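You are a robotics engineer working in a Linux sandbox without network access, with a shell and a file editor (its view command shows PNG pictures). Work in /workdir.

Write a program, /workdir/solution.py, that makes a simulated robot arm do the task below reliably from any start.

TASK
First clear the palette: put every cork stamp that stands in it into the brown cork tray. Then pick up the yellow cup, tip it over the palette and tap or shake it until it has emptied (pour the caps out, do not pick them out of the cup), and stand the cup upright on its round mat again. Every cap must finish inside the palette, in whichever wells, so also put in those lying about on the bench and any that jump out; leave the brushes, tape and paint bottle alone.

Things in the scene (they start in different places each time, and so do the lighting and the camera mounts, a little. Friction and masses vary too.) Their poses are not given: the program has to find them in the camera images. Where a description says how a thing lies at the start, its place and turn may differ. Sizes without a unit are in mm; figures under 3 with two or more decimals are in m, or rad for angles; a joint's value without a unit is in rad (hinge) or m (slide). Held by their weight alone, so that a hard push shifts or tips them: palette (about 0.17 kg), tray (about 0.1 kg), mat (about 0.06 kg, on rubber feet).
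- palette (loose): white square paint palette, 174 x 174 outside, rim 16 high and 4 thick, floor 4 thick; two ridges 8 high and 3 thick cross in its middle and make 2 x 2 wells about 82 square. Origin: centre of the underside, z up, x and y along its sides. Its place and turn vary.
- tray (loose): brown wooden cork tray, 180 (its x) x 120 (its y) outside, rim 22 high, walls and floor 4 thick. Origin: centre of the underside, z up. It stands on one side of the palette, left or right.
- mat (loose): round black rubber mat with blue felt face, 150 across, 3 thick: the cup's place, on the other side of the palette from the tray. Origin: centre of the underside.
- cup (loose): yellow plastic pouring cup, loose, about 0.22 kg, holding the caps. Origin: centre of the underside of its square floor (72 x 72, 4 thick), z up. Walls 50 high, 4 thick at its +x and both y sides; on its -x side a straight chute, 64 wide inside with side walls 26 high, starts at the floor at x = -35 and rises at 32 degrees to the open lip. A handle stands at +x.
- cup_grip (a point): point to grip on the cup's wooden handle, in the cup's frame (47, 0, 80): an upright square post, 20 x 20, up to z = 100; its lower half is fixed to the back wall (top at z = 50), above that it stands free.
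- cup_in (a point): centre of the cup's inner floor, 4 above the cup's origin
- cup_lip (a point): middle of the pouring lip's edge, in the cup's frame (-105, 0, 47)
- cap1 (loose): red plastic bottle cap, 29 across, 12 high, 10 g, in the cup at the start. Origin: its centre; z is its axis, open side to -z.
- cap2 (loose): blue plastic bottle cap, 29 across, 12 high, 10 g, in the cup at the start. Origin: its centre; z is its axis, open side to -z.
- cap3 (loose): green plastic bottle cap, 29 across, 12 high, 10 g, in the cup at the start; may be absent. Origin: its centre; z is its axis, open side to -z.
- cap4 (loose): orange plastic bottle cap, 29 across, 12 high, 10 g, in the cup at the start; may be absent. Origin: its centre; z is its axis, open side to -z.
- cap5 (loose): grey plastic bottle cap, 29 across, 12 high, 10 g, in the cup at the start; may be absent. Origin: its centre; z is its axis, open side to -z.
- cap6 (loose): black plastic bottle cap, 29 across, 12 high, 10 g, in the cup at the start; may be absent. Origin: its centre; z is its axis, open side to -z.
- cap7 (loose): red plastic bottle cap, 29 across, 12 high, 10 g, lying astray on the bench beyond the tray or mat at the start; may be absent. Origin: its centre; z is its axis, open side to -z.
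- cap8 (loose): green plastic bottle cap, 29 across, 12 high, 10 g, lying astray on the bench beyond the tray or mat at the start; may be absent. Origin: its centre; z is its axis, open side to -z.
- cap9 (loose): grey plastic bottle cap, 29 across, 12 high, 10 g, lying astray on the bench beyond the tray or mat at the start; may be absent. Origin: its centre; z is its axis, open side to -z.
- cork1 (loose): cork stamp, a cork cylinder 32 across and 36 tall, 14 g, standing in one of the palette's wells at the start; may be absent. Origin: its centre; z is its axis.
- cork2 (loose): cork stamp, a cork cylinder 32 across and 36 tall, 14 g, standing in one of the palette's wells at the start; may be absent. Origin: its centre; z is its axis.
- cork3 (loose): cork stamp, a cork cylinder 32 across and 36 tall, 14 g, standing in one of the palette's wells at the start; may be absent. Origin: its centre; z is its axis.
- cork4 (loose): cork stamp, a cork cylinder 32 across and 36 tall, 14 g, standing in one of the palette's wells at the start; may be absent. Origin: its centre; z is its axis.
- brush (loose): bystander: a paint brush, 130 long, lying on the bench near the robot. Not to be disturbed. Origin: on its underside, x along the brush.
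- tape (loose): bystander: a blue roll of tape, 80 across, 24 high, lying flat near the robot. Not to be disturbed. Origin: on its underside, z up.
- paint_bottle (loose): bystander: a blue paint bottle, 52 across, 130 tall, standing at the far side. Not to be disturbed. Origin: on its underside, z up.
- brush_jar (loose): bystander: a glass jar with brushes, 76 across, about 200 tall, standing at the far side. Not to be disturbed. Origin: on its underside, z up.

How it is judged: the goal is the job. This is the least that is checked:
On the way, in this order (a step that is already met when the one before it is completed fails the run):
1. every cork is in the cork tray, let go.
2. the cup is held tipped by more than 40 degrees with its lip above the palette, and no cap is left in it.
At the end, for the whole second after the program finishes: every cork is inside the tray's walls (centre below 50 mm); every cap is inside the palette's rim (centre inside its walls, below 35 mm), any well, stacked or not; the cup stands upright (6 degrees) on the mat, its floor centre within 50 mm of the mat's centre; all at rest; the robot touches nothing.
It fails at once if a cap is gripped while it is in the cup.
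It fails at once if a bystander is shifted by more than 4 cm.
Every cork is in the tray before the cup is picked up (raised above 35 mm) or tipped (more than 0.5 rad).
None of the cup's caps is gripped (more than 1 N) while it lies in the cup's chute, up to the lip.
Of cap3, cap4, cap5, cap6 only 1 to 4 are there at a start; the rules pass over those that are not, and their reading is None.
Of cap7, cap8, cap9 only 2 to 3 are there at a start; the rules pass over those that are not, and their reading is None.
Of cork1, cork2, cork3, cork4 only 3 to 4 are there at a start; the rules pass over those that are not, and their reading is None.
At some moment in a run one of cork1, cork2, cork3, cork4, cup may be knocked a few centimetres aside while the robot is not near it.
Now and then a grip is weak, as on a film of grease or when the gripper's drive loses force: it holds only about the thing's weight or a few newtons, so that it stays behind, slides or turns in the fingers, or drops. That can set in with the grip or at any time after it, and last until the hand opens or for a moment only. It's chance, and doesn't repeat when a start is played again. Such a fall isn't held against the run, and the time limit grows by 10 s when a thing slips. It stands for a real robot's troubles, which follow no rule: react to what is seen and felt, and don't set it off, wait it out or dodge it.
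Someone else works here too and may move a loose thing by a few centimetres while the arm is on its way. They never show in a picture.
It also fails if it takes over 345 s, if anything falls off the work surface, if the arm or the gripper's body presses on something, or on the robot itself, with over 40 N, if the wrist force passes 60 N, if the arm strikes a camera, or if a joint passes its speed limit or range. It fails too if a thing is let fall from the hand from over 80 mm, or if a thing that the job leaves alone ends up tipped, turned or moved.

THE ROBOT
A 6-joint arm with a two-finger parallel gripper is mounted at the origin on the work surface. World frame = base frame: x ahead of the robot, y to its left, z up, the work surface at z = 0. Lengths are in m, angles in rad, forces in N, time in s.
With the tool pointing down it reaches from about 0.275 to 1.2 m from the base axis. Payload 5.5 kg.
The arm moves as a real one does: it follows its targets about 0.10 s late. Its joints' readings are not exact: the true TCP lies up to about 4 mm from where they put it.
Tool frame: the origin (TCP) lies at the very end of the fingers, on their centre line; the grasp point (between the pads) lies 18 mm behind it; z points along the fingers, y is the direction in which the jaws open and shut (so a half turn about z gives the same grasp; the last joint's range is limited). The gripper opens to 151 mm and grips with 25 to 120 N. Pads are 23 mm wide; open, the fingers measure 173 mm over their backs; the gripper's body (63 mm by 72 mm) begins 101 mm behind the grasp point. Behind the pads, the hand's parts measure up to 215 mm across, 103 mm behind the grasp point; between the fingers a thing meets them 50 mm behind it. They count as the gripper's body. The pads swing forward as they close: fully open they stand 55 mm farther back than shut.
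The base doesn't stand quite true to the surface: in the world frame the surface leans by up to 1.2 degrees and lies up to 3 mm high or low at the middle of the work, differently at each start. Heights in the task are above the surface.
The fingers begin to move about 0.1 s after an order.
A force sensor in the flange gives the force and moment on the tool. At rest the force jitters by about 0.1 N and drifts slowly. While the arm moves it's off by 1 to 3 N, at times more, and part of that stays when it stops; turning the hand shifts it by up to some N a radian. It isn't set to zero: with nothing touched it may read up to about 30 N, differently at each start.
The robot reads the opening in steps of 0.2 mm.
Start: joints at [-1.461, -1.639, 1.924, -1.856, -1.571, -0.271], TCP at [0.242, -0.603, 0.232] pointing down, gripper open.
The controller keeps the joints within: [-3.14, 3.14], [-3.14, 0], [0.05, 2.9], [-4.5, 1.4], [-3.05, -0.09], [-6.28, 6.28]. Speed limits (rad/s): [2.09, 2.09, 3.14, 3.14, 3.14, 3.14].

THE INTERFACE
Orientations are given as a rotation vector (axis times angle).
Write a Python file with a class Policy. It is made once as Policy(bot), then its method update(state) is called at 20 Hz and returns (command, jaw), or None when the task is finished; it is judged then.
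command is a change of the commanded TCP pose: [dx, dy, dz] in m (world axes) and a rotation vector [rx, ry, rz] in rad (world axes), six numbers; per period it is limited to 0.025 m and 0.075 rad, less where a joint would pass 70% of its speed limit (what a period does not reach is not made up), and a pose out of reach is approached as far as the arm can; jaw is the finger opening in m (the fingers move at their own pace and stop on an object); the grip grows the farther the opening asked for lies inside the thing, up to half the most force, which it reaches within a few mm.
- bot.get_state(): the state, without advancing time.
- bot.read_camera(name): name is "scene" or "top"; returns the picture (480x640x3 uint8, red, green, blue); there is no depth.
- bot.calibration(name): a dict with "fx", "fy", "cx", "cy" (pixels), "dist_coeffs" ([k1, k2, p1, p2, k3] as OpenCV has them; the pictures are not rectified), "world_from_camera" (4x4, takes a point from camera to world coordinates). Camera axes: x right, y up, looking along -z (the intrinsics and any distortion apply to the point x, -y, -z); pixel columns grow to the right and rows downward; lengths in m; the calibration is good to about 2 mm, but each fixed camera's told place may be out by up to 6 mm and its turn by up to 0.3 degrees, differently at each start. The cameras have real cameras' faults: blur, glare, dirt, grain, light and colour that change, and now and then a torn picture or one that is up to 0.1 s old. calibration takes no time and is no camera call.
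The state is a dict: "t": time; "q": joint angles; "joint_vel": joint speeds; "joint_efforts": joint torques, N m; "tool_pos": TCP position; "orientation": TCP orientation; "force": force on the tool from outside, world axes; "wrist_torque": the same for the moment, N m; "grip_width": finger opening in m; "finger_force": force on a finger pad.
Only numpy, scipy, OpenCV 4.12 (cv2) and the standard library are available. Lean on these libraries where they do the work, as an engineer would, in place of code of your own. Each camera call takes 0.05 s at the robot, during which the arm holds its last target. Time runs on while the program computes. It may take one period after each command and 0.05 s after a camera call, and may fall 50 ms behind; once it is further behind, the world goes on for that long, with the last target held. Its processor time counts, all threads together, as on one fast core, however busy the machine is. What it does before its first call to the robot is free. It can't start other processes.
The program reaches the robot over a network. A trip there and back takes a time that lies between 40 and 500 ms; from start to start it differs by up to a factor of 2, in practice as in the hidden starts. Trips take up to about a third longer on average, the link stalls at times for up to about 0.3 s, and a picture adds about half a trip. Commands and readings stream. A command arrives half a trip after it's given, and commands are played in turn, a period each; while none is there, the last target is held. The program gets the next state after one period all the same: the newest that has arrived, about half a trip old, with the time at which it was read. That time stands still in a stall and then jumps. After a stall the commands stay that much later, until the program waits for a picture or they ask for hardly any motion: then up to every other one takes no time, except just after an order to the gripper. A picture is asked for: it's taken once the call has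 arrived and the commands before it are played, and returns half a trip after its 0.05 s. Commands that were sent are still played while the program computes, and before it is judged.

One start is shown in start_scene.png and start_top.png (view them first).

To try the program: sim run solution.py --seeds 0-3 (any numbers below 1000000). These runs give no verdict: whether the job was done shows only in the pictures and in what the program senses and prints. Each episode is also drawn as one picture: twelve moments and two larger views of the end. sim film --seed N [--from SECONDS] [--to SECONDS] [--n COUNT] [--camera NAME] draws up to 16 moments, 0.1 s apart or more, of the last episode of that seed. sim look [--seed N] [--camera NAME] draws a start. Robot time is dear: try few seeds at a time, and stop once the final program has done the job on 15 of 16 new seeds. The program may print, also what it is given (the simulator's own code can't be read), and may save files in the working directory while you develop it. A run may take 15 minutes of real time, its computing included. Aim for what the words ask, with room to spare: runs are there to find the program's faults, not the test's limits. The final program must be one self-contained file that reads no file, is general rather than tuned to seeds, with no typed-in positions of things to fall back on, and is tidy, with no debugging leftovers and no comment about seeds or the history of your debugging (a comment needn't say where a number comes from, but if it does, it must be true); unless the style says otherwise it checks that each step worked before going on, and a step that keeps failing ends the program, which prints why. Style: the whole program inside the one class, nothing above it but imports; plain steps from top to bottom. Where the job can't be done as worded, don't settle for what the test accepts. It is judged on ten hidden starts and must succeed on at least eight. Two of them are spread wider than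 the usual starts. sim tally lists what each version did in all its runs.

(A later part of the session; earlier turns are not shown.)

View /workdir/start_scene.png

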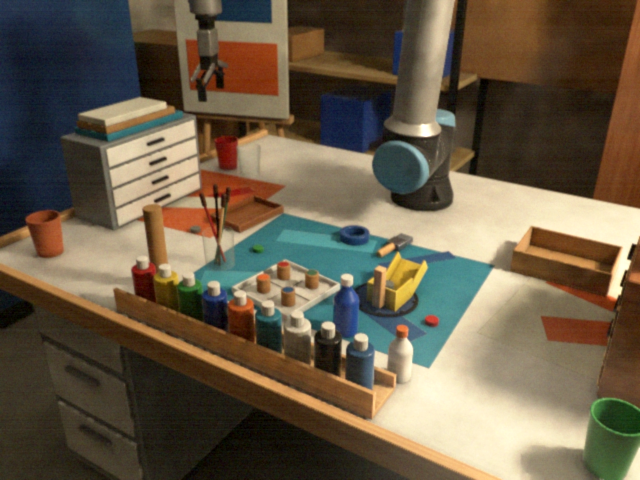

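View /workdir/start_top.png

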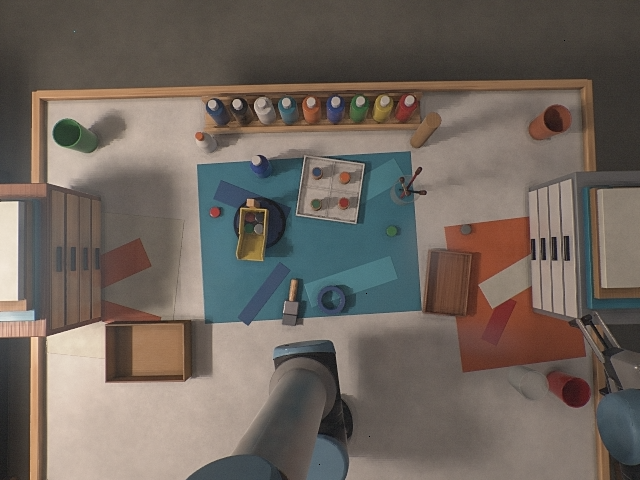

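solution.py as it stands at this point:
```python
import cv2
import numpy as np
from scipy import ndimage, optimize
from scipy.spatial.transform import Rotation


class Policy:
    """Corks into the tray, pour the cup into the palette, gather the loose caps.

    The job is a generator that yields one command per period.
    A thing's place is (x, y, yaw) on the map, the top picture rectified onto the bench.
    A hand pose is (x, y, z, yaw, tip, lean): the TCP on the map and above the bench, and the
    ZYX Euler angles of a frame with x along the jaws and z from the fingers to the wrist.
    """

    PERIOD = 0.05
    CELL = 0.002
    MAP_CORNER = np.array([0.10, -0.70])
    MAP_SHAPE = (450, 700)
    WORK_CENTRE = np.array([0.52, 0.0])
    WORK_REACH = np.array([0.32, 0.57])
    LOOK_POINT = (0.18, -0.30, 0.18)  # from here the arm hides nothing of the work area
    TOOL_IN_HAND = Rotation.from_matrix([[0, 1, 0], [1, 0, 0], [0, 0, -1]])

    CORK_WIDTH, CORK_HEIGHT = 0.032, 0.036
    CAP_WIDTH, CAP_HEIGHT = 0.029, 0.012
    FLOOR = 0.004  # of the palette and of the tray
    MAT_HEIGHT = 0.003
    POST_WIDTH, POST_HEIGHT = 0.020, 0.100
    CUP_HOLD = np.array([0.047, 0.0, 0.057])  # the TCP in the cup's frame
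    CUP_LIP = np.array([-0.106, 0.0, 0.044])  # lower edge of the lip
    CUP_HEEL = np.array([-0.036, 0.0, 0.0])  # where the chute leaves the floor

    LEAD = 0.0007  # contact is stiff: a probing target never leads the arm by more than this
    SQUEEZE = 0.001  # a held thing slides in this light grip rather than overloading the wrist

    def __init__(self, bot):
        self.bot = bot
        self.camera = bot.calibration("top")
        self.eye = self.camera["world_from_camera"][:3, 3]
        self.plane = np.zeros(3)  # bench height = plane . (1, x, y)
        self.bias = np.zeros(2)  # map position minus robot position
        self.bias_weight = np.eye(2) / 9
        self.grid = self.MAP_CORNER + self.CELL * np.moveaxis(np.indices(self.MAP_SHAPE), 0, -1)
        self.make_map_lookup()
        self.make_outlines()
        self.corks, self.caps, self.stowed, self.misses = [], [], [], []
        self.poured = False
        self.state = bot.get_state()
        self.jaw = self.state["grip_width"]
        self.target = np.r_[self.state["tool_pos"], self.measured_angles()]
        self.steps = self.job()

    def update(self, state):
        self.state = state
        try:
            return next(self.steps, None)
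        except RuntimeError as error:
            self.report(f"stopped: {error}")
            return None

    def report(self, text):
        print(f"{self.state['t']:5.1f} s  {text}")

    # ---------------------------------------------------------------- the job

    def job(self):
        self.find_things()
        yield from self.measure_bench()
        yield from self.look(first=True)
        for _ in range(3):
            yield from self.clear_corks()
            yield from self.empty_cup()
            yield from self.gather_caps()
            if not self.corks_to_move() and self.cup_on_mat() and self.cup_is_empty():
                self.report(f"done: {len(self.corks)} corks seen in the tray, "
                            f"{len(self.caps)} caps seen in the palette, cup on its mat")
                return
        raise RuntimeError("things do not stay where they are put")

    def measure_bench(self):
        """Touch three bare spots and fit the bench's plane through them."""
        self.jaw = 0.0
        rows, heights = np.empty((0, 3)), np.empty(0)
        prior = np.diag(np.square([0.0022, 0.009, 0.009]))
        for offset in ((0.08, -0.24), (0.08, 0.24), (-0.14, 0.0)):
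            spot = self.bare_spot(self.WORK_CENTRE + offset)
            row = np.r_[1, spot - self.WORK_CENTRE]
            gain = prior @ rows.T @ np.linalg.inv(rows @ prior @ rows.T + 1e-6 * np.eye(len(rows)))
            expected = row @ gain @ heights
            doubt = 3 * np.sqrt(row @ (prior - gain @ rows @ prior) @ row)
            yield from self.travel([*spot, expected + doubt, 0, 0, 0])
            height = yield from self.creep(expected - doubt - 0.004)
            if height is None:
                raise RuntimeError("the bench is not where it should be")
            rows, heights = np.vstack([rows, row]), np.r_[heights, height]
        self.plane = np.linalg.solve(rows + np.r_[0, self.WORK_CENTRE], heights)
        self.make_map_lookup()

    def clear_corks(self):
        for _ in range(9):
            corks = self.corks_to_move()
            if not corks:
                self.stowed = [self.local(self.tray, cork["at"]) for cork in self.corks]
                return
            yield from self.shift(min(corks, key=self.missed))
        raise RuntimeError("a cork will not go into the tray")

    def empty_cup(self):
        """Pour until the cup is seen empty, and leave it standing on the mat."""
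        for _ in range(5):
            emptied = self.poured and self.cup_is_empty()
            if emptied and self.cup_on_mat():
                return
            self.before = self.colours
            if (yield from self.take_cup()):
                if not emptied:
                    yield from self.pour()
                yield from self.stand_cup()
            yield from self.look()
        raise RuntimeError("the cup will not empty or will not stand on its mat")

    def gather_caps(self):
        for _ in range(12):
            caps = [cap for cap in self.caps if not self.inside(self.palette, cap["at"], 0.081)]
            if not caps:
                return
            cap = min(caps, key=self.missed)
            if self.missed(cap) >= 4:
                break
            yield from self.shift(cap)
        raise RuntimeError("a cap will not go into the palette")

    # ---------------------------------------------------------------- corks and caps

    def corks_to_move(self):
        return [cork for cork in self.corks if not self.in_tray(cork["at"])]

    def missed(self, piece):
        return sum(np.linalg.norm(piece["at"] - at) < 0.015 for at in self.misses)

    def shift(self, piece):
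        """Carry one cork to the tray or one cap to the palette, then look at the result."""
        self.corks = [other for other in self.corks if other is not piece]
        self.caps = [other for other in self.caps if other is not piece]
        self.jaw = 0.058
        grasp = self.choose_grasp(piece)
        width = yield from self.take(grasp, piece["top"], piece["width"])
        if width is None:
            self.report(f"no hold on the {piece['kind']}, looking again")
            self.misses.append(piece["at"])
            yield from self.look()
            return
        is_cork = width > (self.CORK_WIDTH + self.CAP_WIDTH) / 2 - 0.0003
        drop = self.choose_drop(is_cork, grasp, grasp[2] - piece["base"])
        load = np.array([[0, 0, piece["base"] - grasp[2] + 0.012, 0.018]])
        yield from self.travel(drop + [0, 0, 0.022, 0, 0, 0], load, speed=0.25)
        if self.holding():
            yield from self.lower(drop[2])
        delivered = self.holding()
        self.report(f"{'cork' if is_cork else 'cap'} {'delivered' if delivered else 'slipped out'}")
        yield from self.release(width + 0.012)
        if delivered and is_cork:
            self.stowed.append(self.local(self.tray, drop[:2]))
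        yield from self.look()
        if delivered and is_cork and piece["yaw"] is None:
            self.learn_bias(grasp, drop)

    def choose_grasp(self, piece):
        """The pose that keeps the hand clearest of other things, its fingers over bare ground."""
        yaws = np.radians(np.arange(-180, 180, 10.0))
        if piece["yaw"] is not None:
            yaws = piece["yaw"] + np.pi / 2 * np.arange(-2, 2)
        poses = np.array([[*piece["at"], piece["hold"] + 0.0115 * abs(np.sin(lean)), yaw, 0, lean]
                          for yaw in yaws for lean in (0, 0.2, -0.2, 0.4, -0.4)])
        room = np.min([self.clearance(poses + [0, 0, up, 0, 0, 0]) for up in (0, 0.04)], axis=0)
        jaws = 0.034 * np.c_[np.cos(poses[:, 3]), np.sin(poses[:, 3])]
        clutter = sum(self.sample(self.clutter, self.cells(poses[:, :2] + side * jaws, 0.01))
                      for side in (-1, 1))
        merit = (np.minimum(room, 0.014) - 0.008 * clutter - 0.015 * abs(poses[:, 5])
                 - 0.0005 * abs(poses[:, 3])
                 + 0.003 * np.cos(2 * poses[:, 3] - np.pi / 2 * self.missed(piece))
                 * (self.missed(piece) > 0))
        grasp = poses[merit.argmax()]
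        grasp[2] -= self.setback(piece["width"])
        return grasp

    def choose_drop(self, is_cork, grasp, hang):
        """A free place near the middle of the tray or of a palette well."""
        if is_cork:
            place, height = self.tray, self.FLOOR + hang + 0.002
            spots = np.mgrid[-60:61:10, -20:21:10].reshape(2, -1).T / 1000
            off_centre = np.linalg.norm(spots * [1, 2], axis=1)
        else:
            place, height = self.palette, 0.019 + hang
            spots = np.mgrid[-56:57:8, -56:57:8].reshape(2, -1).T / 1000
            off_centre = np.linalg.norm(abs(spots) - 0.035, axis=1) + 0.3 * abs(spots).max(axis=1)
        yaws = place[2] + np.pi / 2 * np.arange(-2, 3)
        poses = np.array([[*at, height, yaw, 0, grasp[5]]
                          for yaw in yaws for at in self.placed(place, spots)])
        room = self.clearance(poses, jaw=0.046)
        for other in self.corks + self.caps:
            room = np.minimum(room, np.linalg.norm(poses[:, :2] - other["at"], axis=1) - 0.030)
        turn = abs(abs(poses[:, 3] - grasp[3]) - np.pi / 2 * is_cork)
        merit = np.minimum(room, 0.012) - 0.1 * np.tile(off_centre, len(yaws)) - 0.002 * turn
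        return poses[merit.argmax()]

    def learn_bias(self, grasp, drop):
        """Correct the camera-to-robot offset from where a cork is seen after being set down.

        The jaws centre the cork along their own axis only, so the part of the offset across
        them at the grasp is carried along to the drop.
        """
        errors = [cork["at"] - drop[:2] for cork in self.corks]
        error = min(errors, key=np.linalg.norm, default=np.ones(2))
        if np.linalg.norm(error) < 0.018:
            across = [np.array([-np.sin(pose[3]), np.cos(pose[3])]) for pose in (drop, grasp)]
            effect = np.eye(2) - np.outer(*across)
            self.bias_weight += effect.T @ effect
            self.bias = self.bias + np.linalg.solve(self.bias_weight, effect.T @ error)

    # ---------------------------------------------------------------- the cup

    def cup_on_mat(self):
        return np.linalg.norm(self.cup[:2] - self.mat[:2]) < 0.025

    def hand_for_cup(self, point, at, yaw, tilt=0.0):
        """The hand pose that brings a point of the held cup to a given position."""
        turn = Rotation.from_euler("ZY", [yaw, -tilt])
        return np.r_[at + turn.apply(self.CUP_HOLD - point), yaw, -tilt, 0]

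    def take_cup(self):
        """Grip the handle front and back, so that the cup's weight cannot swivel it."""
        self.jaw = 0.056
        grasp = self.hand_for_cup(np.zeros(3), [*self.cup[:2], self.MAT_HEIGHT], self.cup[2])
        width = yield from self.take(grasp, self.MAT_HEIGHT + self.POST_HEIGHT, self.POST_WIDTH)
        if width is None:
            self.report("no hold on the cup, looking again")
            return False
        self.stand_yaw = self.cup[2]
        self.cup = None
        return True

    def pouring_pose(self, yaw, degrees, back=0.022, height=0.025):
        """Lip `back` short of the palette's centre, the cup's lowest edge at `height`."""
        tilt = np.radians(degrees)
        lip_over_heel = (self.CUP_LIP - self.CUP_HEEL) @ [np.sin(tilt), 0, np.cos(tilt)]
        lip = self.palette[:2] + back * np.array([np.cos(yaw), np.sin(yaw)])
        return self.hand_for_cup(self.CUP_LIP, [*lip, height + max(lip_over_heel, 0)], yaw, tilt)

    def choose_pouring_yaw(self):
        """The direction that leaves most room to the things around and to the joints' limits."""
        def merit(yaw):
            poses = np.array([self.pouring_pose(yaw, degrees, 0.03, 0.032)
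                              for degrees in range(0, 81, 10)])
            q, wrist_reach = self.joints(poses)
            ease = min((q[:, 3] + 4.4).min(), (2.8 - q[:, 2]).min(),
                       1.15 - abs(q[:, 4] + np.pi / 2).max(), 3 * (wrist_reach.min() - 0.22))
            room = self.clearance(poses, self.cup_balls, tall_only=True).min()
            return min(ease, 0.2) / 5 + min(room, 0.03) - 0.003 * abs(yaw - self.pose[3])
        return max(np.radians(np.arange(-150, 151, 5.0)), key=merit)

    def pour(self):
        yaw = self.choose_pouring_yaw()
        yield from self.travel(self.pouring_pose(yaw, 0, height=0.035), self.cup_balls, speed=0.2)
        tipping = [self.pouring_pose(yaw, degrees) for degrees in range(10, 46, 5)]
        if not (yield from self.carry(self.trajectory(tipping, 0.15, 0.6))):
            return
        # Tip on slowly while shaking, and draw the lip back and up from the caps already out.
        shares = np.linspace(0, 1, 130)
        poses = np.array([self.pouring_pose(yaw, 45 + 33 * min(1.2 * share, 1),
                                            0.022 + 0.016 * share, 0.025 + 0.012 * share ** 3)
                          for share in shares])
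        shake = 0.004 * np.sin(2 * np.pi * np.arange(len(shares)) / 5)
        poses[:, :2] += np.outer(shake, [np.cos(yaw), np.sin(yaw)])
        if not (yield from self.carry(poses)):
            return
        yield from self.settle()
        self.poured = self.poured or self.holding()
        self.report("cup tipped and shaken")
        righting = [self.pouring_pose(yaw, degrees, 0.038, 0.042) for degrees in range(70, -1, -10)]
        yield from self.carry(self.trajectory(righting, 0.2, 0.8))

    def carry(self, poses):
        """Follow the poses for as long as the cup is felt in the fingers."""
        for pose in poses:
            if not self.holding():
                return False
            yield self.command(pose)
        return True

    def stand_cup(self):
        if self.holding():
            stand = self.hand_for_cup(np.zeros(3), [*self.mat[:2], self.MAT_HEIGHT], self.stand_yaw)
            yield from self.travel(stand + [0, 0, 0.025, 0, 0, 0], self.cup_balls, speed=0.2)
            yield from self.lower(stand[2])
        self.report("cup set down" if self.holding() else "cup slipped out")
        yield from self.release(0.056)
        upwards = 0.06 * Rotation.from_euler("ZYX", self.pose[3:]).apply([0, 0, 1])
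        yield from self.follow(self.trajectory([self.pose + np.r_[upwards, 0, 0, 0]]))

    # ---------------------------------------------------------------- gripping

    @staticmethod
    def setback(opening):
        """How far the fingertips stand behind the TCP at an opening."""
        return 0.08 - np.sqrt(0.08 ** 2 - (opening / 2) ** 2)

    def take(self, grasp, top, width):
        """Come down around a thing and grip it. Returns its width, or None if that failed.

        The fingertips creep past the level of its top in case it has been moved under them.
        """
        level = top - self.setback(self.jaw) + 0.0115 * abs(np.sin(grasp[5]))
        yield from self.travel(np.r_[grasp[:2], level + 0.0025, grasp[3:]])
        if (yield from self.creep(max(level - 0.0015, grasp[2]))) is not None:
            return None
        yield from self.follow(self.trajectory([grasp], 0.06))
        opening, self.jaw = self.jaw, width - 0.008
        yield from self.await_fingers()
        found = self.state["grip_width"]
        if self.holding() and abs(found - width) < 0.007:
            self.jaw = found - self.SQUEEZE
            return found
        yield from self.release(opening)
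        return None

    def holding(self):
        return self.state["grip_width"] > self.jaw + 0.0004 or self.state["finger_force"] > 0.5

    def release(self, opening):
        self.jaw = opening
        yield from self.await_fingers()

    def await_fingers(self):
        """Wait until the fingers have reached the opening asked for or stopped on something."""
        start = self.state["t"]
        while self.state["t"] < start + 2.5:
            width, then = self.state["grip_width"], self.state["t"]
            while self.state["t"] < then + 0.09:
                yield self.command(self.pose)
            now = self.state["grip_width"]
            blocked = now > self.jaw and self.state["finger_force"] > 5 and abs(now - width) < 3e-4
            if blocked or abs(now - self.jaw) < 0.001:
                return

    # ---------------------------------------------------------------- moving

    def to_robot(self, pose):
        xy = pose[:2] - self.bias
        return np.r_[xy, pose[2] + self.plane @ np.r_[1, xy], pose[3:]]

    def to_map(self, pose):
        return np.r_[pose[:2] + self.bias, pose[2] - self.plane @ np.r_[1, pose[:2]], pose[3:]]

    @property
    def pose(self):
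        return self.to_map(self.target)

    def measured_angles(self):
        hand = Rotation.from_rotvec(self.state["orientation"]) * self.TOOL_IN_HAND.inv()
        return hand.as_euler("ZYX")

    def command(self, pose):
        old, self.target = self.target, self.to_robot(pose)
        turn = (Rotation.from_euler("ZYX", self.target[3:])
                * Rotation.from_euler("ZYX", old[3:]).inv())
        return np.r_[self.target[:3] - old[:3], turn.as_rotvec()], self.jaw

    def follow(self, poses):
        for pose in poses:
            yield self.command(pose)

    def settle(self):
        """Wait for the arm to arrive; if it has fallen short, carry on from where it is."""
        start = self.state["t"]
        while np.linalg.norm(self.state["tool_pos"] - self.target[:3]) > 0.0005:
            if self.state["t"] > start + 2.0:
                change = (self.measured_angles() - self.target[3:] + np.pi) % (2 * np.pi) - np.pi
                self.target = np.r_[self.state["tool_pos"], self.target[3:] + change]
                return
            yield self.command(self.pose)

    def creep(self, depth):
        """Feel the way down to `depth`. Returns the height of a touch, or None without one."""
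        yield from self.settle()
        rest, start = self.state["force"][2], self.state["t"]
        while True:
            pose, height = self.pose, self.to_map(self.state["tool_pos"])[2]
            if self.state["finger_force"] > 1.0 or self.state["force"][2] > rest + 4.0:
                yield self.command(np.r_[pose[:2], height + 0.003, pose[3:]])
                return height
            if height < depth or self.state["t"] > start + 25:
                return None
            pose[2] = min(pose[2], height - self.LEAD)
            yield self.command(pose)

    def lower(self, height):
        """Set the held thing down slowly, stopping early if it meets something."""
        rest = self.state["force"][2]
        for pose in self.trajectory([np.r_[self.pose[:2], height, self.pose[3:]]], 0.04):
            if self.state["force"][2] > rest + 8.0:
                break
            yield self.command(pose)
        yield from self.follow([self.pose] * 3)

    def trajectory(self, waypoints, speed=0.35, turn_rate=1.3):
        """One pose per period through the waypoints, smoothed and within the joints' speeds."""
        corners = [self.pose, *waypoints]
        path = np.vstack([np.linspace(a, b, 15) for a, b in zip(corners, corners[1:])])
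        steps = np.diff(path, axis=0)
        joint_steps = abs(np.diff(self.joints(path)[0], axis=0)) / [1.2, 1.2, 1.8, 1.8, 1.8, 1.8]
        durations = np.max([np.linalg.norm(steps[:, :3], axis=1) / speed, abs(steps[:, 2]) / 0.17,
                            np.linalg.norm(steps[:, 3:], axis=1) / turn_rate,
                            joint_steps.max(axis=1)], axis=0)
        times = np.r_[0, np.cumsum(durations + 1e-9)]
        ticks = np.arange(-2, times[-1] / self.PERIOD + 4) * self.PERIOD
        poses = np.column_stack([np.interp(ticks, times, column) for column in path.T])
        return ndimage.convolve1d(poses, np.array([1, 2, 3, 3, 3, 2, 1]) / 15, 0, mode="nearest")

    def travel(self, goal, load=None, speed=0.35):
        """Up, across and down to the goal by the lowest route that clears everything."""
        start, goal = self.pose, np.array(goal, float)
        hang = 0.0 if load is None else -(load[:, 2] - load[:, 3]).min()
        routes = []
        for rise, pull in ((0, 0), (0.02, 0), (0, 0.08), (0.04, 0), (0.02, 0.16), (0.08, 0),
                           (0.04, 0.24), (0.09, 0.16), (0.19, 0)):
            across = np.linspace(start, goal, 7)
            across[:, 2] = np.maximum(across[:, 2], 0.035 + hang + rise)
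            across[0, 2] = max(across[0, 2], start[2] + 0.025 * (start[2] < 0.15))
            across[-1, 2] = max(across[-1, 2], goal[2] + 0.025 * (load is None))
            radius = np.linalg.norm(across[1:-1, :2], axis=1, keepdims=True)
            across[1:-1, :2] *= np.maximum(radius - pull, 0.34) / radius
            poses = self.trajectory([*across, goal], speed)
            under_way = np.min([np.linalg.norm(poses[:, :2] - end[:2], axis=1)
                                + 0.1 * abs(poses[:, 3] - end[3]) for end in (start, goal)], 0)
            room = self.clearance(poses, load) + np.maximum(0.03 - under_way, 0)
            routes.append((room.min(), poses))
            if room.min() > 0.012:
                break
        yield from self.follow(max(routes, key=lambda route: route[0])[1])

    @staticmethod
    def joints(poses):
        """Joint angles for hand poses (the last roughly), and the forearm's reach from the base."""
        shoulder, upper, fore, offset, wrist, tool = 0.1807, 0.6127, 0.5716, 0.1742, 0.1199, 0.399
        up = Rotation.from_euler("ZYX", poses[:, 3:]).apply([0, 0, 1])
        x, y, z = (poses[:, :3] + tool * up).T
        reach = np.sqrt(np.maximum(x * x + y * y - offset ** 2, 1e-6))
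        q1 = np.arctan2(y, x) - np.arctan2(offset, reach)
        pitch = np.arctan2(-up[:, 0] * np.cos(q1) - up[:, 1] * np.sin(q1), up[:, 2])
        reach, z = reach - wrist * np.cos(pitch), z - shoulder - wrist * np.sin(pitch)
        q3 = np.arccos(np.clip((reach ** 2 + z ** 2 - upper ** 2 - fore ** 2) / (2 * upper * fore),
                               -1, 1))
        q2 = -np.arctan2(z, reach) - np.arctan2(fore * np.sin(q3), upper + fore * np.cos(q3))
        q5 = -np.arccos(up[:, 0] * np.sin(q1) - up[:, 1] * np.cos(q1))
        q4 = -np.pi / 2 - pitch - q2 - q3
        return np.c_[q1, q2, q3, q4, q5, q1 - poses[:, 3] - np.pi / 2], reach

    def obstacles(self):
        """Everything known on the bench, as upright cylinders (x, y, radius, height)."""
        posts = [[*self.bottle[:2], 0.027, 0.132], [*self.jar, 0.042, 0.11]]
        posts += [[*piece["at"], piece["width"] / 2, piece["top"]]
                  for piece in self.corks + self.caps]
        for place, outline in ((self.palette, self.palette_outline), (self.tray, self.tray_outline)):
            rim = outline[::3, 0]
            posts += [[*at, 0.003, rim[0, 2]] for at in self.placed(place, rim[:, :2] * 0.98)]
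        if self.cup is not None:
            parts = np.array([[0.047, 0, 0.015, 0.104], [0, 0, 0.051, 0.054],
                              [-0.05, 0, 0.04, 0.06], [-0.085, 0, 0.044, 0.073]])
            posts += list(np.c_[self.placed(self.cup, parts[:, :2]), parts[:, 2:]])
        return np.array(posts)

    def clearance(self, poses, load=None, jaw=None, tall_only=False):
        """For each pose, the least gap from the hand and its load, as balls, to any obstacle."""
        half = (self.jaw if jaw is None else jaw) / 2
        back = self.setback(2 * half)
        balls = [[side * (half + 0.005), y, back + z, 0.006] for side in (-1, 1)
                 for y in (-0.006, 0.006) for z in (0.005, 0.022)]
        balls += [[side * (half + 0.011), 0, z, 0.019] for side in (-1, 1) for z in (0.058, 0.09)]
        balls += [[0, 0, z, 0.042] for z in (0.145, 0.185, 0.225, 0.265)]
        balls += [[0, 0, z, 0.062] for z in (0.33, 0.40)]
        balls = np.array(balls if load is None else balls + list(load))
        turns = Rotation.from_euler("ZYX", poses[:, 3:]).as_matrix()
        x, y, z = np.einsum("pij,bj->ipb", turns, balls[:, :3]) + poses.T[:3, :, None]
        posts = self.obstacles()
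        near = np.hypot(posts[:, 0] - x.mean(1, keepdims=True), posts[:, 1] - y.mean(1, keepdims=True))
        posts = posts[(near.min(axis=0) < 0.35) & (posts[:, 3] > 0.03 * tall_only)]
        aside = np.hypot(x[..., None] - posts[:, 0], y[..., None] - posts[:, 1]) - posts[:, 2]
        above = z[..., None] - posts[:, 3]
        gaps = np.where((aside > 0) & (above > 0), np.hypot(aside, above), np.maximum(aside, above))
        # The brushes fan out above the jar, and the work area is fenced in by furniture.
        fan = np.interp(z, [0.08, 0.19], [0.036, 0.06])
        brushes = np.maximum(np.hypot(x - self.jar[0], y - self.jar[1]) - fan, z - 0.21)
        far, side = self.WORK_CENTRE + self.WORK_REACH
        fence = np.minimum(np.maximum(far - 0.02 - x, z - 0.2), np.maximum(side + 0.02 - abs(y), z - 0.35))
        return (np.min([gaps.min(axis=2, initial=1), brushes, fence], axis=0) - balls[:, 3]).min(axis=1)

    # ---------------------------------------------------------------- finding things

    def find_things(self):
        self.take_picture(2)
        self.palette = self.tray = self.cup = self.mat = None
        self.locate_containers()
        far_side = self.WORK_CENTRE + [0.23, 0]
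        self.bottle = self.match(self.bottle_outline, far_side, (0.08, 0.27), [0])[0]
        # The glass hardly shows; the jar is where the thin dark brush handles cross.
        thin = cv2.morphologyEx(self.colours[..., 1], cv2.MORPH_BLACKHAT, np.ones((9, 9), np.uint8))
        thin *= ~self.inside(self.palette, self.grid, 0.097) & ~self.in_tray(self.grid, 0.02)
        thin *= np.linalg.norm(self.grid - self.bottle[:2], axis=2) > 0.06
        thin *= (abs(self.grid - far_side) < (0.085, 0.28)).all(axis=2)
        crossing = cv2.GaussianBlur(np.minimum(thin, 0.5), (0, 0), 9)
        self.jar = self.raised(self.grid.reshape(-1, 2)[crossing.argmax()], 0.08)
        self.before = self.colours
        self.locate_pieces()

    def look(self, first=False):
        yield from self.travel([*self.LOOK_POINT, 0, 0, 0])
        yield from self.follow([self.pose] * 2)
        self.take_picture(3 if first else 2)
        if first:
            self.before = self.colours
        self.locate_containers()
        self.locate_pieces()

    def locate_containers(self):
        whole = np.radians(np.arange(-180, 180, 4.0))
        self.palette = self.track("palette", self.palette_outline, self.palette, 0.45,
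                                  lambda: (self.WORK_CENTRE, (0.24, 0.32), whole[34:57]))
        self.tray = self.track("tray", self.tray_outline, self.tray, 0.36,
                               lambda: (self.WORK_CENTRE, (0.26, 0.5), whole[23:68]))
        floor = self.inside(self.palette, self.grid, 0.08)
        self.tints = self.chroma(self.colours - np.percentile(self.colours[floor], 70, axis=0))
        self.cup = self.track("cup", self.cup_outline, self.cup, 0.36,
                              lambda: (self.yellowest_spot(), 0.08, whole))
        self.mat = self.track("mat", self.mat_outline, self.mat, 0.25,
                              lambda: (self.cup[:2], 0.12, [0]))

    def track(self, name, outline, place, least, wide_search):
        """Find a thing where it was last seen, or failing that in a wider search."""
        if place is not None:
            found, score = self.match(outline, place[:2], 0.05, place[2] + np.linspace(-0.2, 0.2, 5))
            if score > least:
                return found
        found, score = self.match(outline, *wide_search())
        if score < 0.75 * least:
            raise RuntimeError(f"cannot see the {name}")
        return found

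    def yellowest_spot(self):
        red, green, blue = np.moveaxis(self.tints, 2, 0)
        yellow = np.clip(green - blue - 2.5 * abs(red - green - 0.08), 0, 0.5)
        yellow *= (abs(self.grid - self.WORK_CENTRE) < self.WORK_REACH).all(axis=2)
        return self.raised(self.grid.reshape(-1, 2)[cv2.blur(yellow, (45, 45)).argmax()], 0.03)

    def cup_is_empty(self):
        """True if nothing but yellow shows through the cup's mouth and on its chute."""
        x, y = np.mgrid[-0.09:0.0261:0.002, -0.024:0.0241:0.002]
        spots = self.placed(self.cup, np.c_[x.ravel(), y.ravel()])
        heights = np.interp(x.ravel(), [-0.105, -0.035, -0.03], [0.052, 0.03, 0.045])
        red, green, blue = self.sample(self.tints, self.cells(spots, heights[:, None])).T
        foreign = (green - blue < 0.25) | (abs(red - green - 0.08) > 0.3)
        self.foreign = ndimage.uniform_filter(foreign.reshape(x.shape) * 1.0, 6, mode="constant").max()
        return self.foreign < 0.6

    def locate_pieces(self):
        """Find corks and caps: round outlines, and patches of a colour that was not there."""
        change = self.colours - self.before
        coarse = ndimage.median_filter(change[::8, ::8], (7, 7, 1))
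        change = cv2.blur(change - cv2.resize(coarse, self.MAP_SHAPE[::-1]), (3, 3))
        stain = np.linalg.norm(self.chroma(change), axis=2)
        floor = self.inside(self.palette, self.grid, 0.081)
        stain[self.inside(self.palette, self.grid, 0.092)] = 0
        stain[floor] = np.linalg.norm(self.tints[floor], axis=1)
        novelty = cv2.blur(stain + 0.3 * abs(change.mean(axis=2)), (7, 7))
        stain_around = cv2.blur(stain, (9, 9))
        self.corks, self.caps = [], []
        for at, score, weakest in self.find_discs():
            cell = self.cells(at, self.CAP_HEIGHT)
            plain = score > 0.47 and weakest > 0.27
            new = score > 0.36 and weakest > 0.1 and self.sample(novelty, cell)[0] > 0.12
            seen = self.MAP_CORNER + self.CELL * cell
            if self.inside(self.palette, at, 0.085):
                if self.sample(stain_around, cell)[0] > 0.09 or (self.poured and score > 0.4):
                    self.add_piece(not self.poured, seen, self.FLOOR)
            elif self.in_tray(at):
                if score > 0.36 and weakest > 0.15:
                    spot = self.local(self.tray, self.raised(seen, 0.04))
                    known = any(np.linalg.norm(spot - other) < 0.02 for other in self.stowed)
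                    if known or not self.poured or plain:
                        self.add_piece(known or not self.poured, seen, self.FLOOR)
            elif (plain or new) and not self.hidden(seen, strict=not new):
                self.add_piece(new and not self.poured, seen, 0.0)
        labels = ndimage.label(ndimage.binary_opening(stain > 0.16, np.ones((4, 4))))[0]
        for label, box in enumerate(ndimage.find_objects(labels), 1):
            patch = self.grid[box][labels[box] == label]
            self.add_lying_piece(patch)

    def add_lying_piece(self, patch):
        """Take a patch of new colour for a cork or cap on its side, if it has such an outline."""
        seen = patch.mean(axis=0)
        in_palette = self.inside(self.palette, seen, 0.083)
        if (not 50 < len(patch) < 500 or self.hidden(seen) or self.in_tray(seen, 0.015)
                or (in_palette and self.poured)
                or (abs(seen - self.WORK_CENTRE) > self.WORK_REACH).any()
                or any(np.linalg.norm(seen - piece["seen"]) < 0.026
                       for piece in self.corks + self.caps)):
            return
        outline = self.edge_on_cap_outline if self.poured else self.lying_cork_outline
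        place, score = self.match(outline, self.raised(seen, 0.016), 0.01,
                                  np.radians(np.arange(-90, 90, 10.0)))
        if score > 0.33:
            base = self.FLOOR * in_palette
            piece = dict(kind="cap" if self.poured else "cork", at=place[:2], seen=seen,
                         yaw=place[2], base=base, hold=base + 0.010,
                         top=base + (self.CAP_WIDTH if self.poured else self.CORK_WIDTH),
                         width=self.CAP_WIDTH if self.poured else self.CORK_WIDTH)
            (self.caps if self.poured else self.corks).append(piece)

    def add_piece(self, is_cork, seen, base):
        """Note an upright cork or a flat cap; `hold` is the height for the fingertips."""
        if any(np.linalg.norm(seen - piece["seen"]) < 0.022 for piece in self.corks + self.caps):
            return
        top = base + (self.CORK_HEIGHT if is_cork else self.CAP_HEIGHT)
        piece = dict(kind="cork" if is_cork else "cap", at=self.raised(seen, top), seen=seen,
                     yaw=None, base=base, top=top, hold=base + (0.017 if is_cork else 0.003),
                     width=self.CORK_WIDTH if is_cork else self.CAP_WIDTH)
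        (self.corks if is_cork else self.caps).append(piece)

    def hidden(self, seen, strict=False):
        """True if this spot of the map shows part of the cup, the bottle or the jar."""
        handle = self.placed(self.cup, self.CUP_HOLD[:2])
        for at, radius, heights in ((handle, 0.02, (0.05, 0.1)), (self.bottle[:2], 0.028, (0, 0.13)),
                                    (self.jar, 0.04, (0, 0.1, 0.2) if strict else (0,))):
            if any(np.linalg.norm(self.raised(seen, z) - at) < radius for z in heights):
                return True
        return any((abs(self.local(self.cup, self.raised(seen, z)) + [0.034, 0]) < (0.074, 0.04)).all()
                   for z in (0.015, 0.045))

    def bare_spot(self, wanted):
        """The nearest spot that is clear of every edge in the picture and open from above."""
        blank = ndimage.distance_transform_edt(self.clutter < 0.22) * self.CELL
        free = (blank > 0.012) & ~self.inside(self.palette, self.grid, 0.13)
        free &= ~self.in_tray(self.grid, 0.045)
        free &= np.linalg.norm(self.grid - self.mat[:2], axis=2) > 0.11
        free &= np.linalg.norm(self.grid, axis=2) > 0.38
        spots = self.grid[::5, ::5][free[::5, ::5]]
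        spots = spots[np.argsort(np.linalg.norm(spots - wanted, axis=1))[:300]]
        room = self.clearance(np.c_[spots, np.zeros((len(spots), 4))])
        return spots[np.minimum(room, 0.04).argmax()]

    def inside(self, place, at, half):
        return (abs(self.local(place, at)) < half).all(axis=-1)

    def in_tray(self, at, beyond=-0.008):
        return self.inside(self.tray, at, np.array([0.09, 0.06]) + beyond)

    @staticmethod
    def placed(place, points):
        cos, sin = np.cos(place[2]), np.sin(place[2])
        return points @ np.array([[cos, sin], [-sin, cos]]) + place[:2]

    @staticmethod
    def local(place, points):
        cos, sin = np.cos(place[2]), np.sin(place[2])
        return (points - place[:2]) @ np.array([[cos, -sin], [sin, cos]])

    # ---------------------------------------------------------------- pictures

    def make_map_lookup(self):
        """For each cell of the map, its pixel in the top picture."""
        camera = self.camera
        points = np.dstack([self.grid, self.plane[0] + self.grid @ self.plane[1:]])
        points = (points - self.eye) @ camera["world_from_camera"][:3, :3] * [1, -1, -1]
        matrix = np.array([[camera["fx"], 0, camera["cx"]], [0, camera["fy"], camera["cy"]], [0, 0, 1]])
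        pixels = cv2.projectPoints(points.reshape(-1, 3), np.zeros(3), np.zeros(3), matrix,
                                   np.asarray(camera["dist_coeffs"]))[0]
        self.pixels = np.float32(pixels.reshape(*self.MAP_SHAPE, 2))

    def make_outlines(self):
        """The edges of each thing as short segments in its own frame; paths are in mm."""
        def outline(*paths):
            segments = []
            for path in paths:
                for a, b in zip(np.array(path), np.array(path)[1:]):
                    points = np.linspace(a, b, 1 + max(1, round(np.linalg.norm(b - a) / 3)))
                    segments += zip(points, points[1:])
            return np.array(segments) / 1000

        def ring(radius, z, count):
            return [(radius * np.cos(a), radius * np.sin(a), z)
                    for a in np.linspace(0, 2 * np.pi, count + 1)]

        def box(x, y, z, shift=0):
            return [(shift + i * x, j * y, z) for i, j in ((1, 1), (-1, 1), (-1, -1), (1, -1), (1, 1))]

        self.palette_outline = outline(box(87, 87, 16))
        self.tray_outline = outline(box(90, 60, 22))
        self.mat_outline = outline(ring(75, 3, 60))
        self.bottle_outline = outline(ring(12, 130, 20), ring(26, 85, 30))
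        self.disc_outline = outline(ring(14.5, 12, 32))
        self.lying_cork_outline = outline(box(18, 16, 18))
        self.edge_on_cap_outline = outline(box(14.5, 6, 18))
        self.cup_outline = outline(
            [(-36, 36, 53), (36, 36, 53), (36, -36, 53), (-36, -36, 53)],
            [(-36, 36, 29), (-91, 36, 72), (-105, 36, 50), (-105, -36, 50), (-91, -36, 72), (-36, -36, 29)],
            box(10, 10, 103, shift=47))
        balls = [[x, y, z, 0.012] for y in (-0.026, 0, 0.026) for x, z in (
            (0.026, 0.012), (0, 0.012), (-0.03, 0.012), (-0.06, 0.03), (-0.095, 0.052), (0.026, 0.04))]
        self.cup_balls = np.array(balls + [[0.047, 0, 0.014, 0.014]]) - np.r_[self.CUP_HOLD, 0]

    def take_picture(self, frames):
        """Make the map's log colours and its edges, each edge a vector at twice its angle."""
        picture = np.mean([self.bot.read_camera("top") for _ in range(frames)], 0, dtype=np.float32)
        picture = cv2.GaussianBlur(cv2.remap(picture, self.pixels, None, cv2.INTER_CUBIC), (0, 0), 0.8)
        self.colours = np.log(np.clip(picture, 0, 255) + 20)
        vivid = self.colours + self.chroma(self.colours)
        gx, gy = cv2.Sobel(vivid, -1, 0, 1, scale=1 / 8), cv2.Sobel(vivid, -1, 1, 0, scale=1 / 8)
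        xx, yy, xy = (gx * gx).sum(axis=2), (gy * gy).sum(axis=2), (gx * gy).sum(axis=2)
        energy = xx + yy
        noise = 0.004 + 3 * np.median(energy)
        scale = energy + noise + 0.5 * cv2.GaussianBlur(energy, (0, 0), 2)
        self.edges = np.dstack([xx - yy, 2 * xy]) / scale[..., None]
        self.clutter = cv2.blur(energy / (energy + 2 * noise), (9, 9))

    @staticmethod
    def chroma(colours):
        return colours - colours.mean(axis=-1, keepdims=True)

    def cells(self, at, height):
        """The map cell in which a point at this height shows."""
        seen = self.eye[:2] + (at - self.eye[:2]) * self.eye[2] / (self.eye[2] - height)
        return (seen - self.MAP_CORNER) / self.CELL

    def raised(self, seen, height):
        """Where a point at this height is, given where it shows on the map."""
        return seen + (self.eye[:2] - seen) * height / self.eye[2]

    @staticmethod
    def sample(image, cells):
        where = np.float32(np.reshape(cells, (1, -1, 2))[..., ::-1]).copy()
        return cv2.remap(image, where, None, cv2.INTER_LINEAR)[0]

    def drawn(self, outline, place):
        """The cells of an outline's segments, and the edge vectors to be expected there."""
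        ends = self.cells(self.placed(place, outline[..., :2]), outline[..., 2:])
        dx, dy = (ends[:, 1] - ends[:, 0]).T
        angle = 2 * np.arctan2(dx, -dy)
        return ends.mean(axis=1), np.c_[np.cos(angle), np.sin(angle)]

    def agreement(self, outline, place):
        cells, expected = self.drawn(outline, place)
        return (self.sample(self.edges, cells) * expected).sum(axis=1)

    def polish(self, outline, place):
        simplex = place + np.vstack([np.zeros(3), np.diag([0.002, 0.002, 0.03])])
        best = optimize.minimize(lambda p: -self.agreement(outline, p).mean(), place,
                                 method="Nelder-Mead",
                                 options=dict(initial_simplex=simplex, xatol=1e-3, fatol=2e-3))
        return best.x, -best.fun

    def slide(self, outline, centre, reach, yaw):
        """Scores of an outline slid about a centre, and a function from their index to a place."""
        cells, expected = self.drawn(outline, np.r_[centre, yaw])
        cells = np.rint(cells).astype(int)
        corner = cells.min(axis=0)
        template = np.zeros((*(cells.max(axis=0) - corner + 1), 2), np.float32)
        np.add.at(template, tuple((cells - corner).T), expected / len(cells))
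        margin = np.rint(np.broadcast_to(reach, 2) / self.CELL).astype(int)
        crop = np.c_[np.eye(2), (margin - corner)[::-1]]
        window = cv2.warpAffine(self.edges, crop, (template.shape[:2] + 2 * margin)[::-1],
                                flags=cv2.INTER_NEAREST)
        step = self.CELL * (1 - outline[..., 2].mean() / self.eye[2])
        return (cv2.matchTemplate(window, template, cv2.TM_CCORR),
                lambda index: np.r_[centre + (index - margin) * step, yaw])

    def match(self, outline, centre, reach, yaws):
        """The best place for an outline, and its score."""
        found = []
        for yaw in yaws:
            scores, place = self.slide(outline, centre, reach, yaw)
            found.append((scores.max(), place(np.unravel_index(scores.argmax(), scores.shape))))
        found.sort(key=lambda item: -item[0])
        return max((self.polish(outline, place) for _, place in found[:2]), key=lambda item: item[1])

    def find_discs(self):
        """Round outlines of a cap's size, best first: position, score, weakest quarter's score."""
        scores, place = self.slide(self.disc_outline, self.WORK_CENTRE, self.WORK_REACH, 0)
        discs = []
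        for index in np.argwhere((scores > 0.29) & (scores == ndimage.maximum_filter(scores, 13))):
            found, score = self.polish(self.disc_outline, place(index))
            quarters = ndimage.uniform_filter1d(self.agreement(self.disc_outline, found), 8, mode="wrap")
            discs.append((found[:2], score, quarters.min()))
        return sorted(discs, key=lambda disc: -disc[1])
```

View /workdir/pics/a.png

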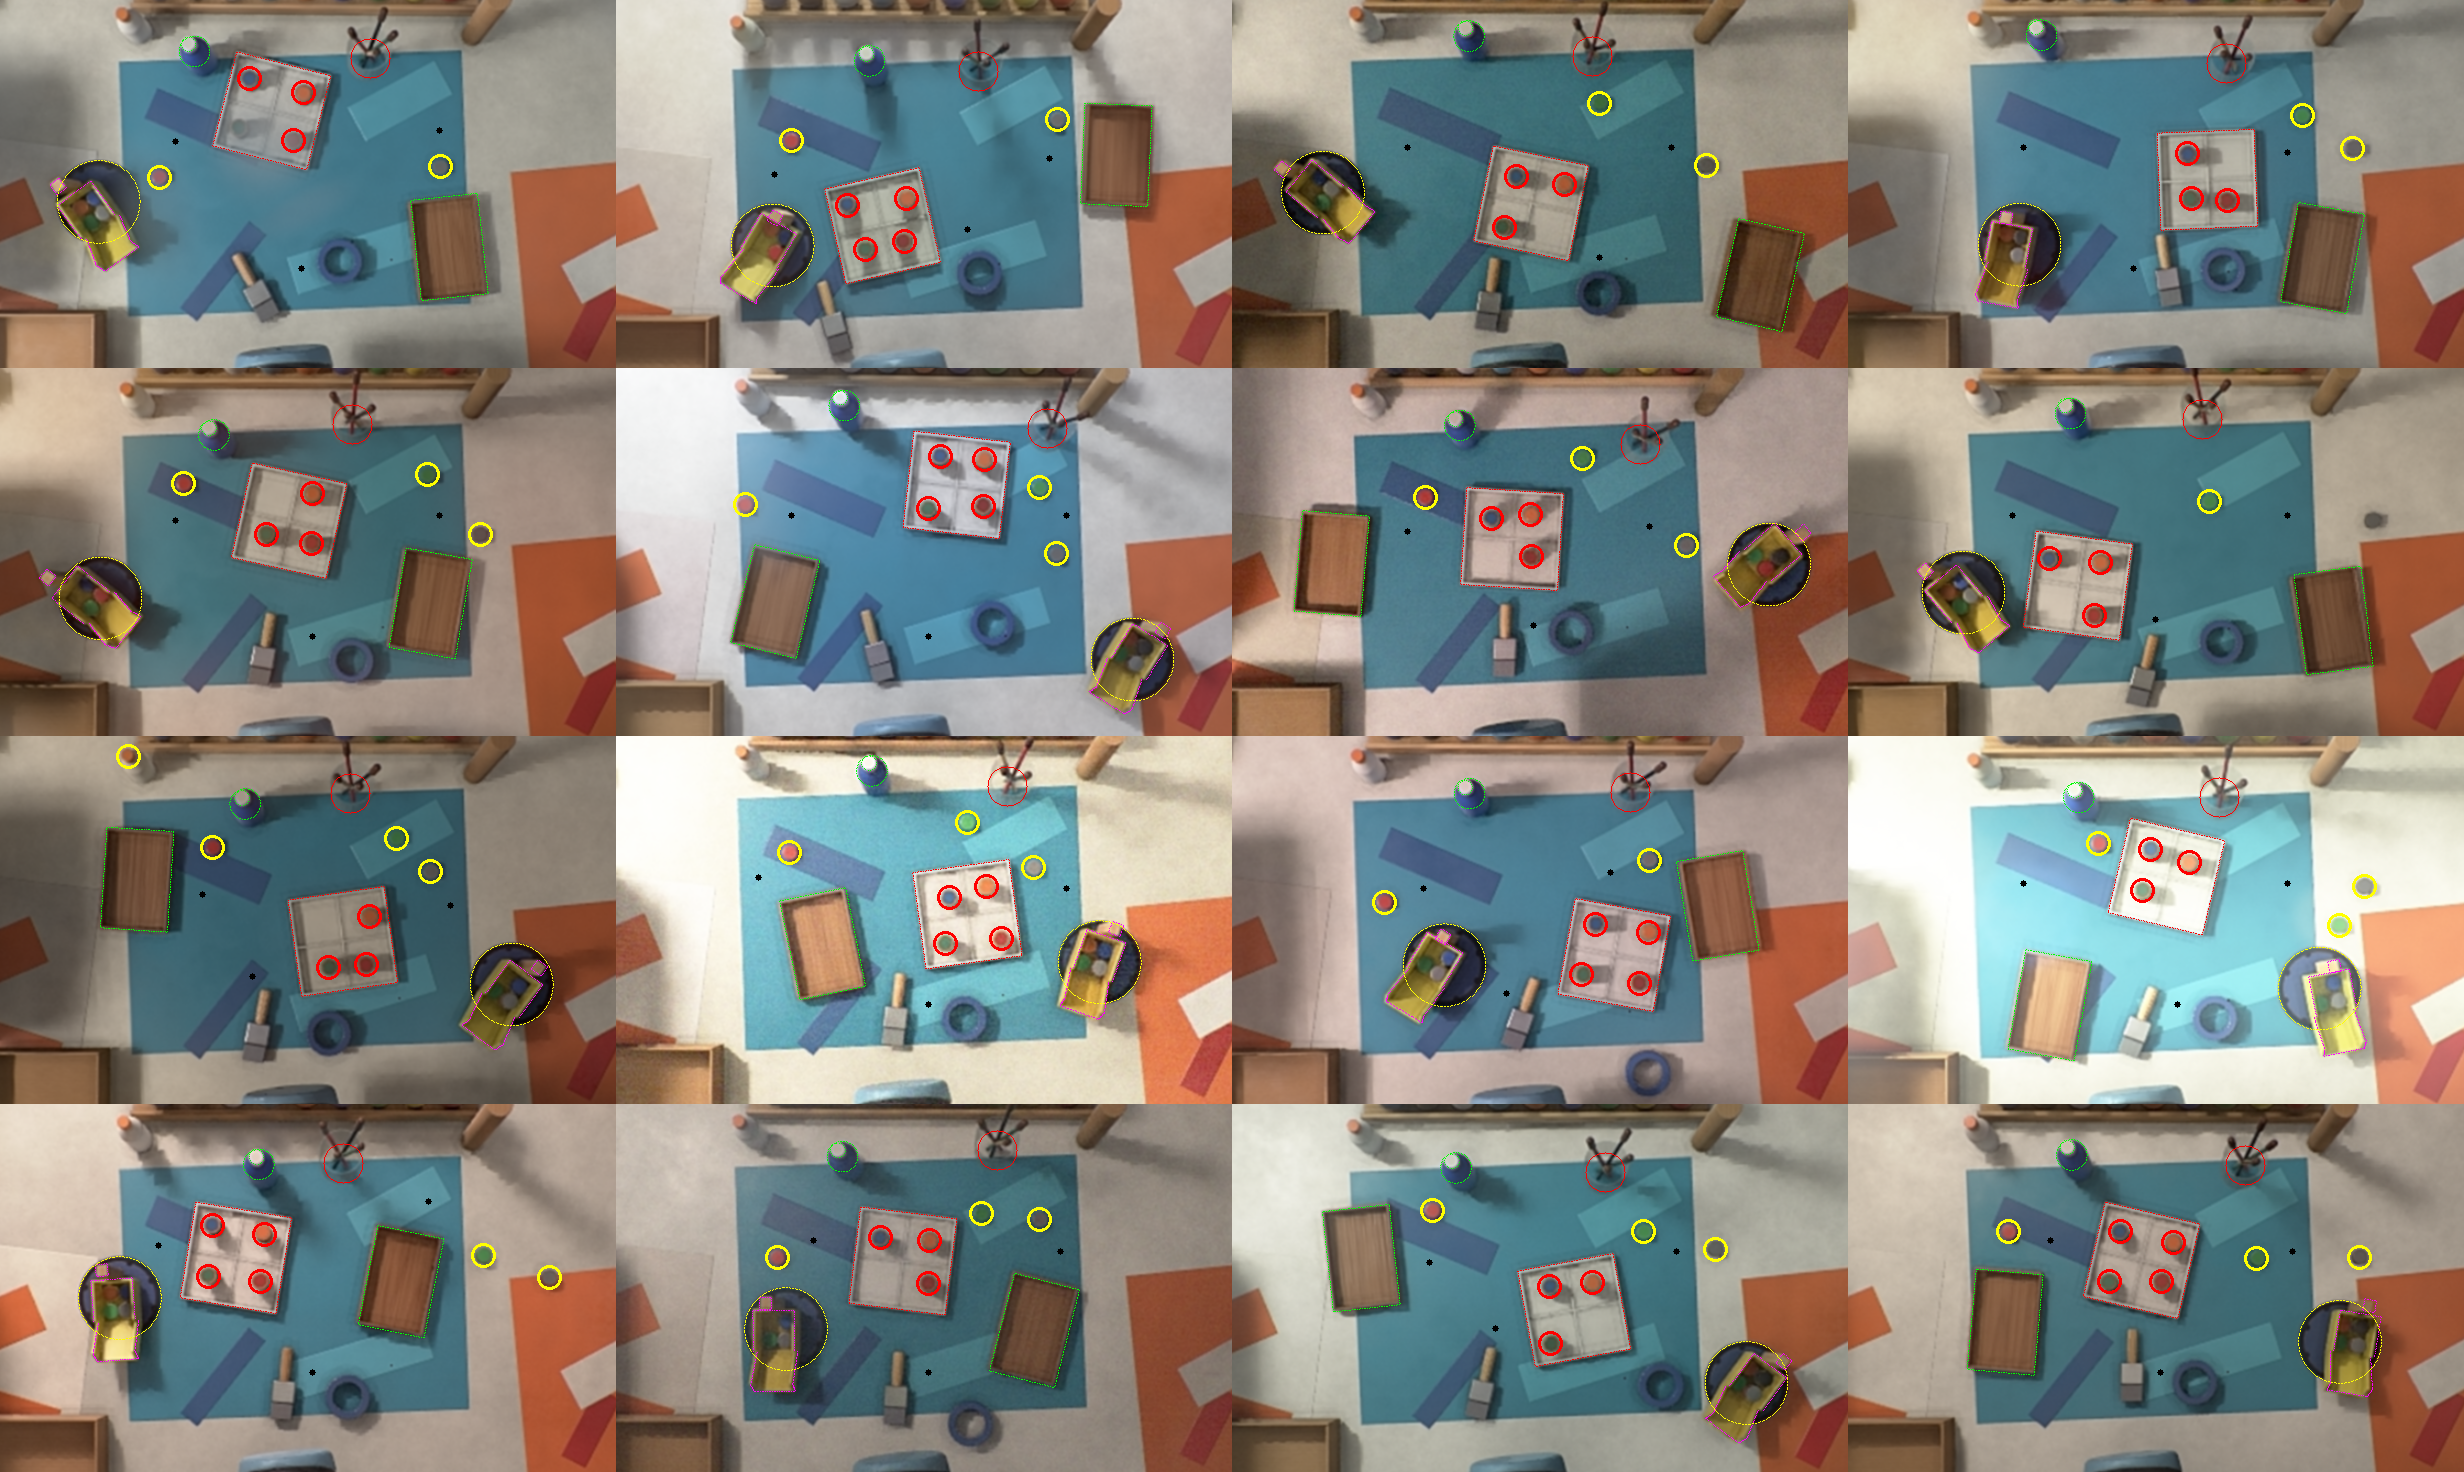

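```bash
cd /workdir; python3 - <<'E'
s=open('solution.py').read()
s=s.replace("plain = score > 0.47 and weakest > 0.27","plain = score + 0.4 * weakest > 0.56 and at[0] < self.WORK_CENTRE[0] + 0.26")
s=s.replace("> 0.09 or (self.poured and score > 0.4):","> 0.09 or score + 0.4 * weakest > 0.52:")
open('solution.py','w').write(s)
E
cat > tail.py <<'E'

import pickle as _pk, time as _tm
_P=Policy
class _Bot:
    def __init__(s,b): s.b=b; s.frames=[]
    def calibration(s,n): return s.b.calibration(n)
    def get_state(s): return s.b.get_state()
    def read_camera(s,n):
        f=s.b.read_camera(n); s.frames.append(f); return f
class Policy(_P):
    def __init__(s,bot):
        s.L=[];s.looks=[];s.notes=[]; super().__init__(_Bot(bot)); s.name='/workdir/logs/%d.pkl'%(abs(s.eye[0])*1e6)
    def save(s): _pk.dump(dict(L=s.L,looks=s.looks,cal={n:s.bot.calibration(n) for n in('top','scene')},notes=s.notes),open(s.name,'wb'))
    def update(s,st):
        s.L.append(np.r_[st['t'],s.to_map(st['tool_pos']),s.pose,st['force'],st['finger_force'],st['grip_width'],s.jaw,st['wrist_torque'],st['q']])
        if len(s.L)==1: print(s.name)
        r=super().update(st)
        if r is None: print('plane',s.plane.round(4),'bias',s.bias.round(4)); s.save()
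        return r
    def locate_pieces(s):
        super().locate_pieces()
        s.looks.append(dict(t=s.state['t'],frames=s.bot.frames,**{k:getattr(s,k) for k in('palette','tray','cup','mat','bottle','jar','plane','poured')},corks=list(s.corks),caps=list(s.caps),stowed=list(s.stowed))); s.bot.frames=[]
        s.cup_is_empty()
        s.report('look: corks %d/%d caps %d/%d cupfill %.2f bias %s'%(len(s.corks_to_move()),len(s.corks),sum(not s.inside(s.palette,c['at'],.081) for c in s.caps),len(s.caps),s.foreign,(s.bias*1000).round(1)))
        _pk.dump(dict(L=s.L),open(s.name+'.part','wb'))
E
mkdir -p logs; cat > go.sh <<'E'
cat solution.py tail.py > dev.py; sim run dev.py --seeds $1
E
time sh go.sh 1
```

```text
seed 1: ran (135.36 s, 4.48 s of it while the program computed)
  peaks (forces smoothed over 0.04 s; joint_speed as a share of its limit): {'wrist_N': 22.1, 'joint_speed': 0.57}; upsets: ['cork3 knocked at 35.9 s']
  printed:
    /workdir/logs/456456.pkl
      0.0 s  look: corks 4/4 caps 2/2 cupfill 1.00 bias [0. 0.]
     24.6 s  look: corks 4/4 caps 2/2 cupfill 1.00 bias [0. 0.]
     34.1 s  cap delivered
     36.8 s  look: corks 4/4 caps 2/2 cupfill 1.00 bias [0. 0.]
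     46.2 s  cap delivered
     49.0 s  look: corks 4/4 caps 2/2 cupfill 1.00 bias [0. 0.]
     58.2 s  cap delivered
     60.9 s  look: corks 4/4 caps 2/2 cupfill 1.00 bias [0. 0.]
     70.0 s  cap delivered
     72.8 s  look: corks 4/4 caps 2/2 cupfill 1.00 bias [0. 0.]
     82.0 s  cap delivered
     84.8 s  look: corks 4/4 caps 2/2 cupfill 1.00 bias [0. 0.]
     93.8 s  cap delivered
     96.6 s  look: corks 4/4 caps 2/2 cupfill 1.00 bias [0. 0.]
    105.9 s  cap delivered
    108.6 s  look: corks 4/4 caps 2/2 cupfill 1.00 bias [0. 0.]
    118.0 s  cap delivered
    120.8 s  look: corks 4/4 caps 2/2 cupfill 1.00 bias [0. 0.]
    130.0 s  cap delivered
    132.8 s  look: corks 4/4 caps 2/2 cupfill 1.00 bias [0. 0.]
    132.8 s  stopped: a cork will not go into the tray
    plane [ 0.0085 -0.012  -0.001 ] bias [0. 0.]
seed 1 drawn, picture: /workdir/pics/film_20_1.png
1 run

real	2m51.557s
user	0m0.026s
sys	0m0.015s
```

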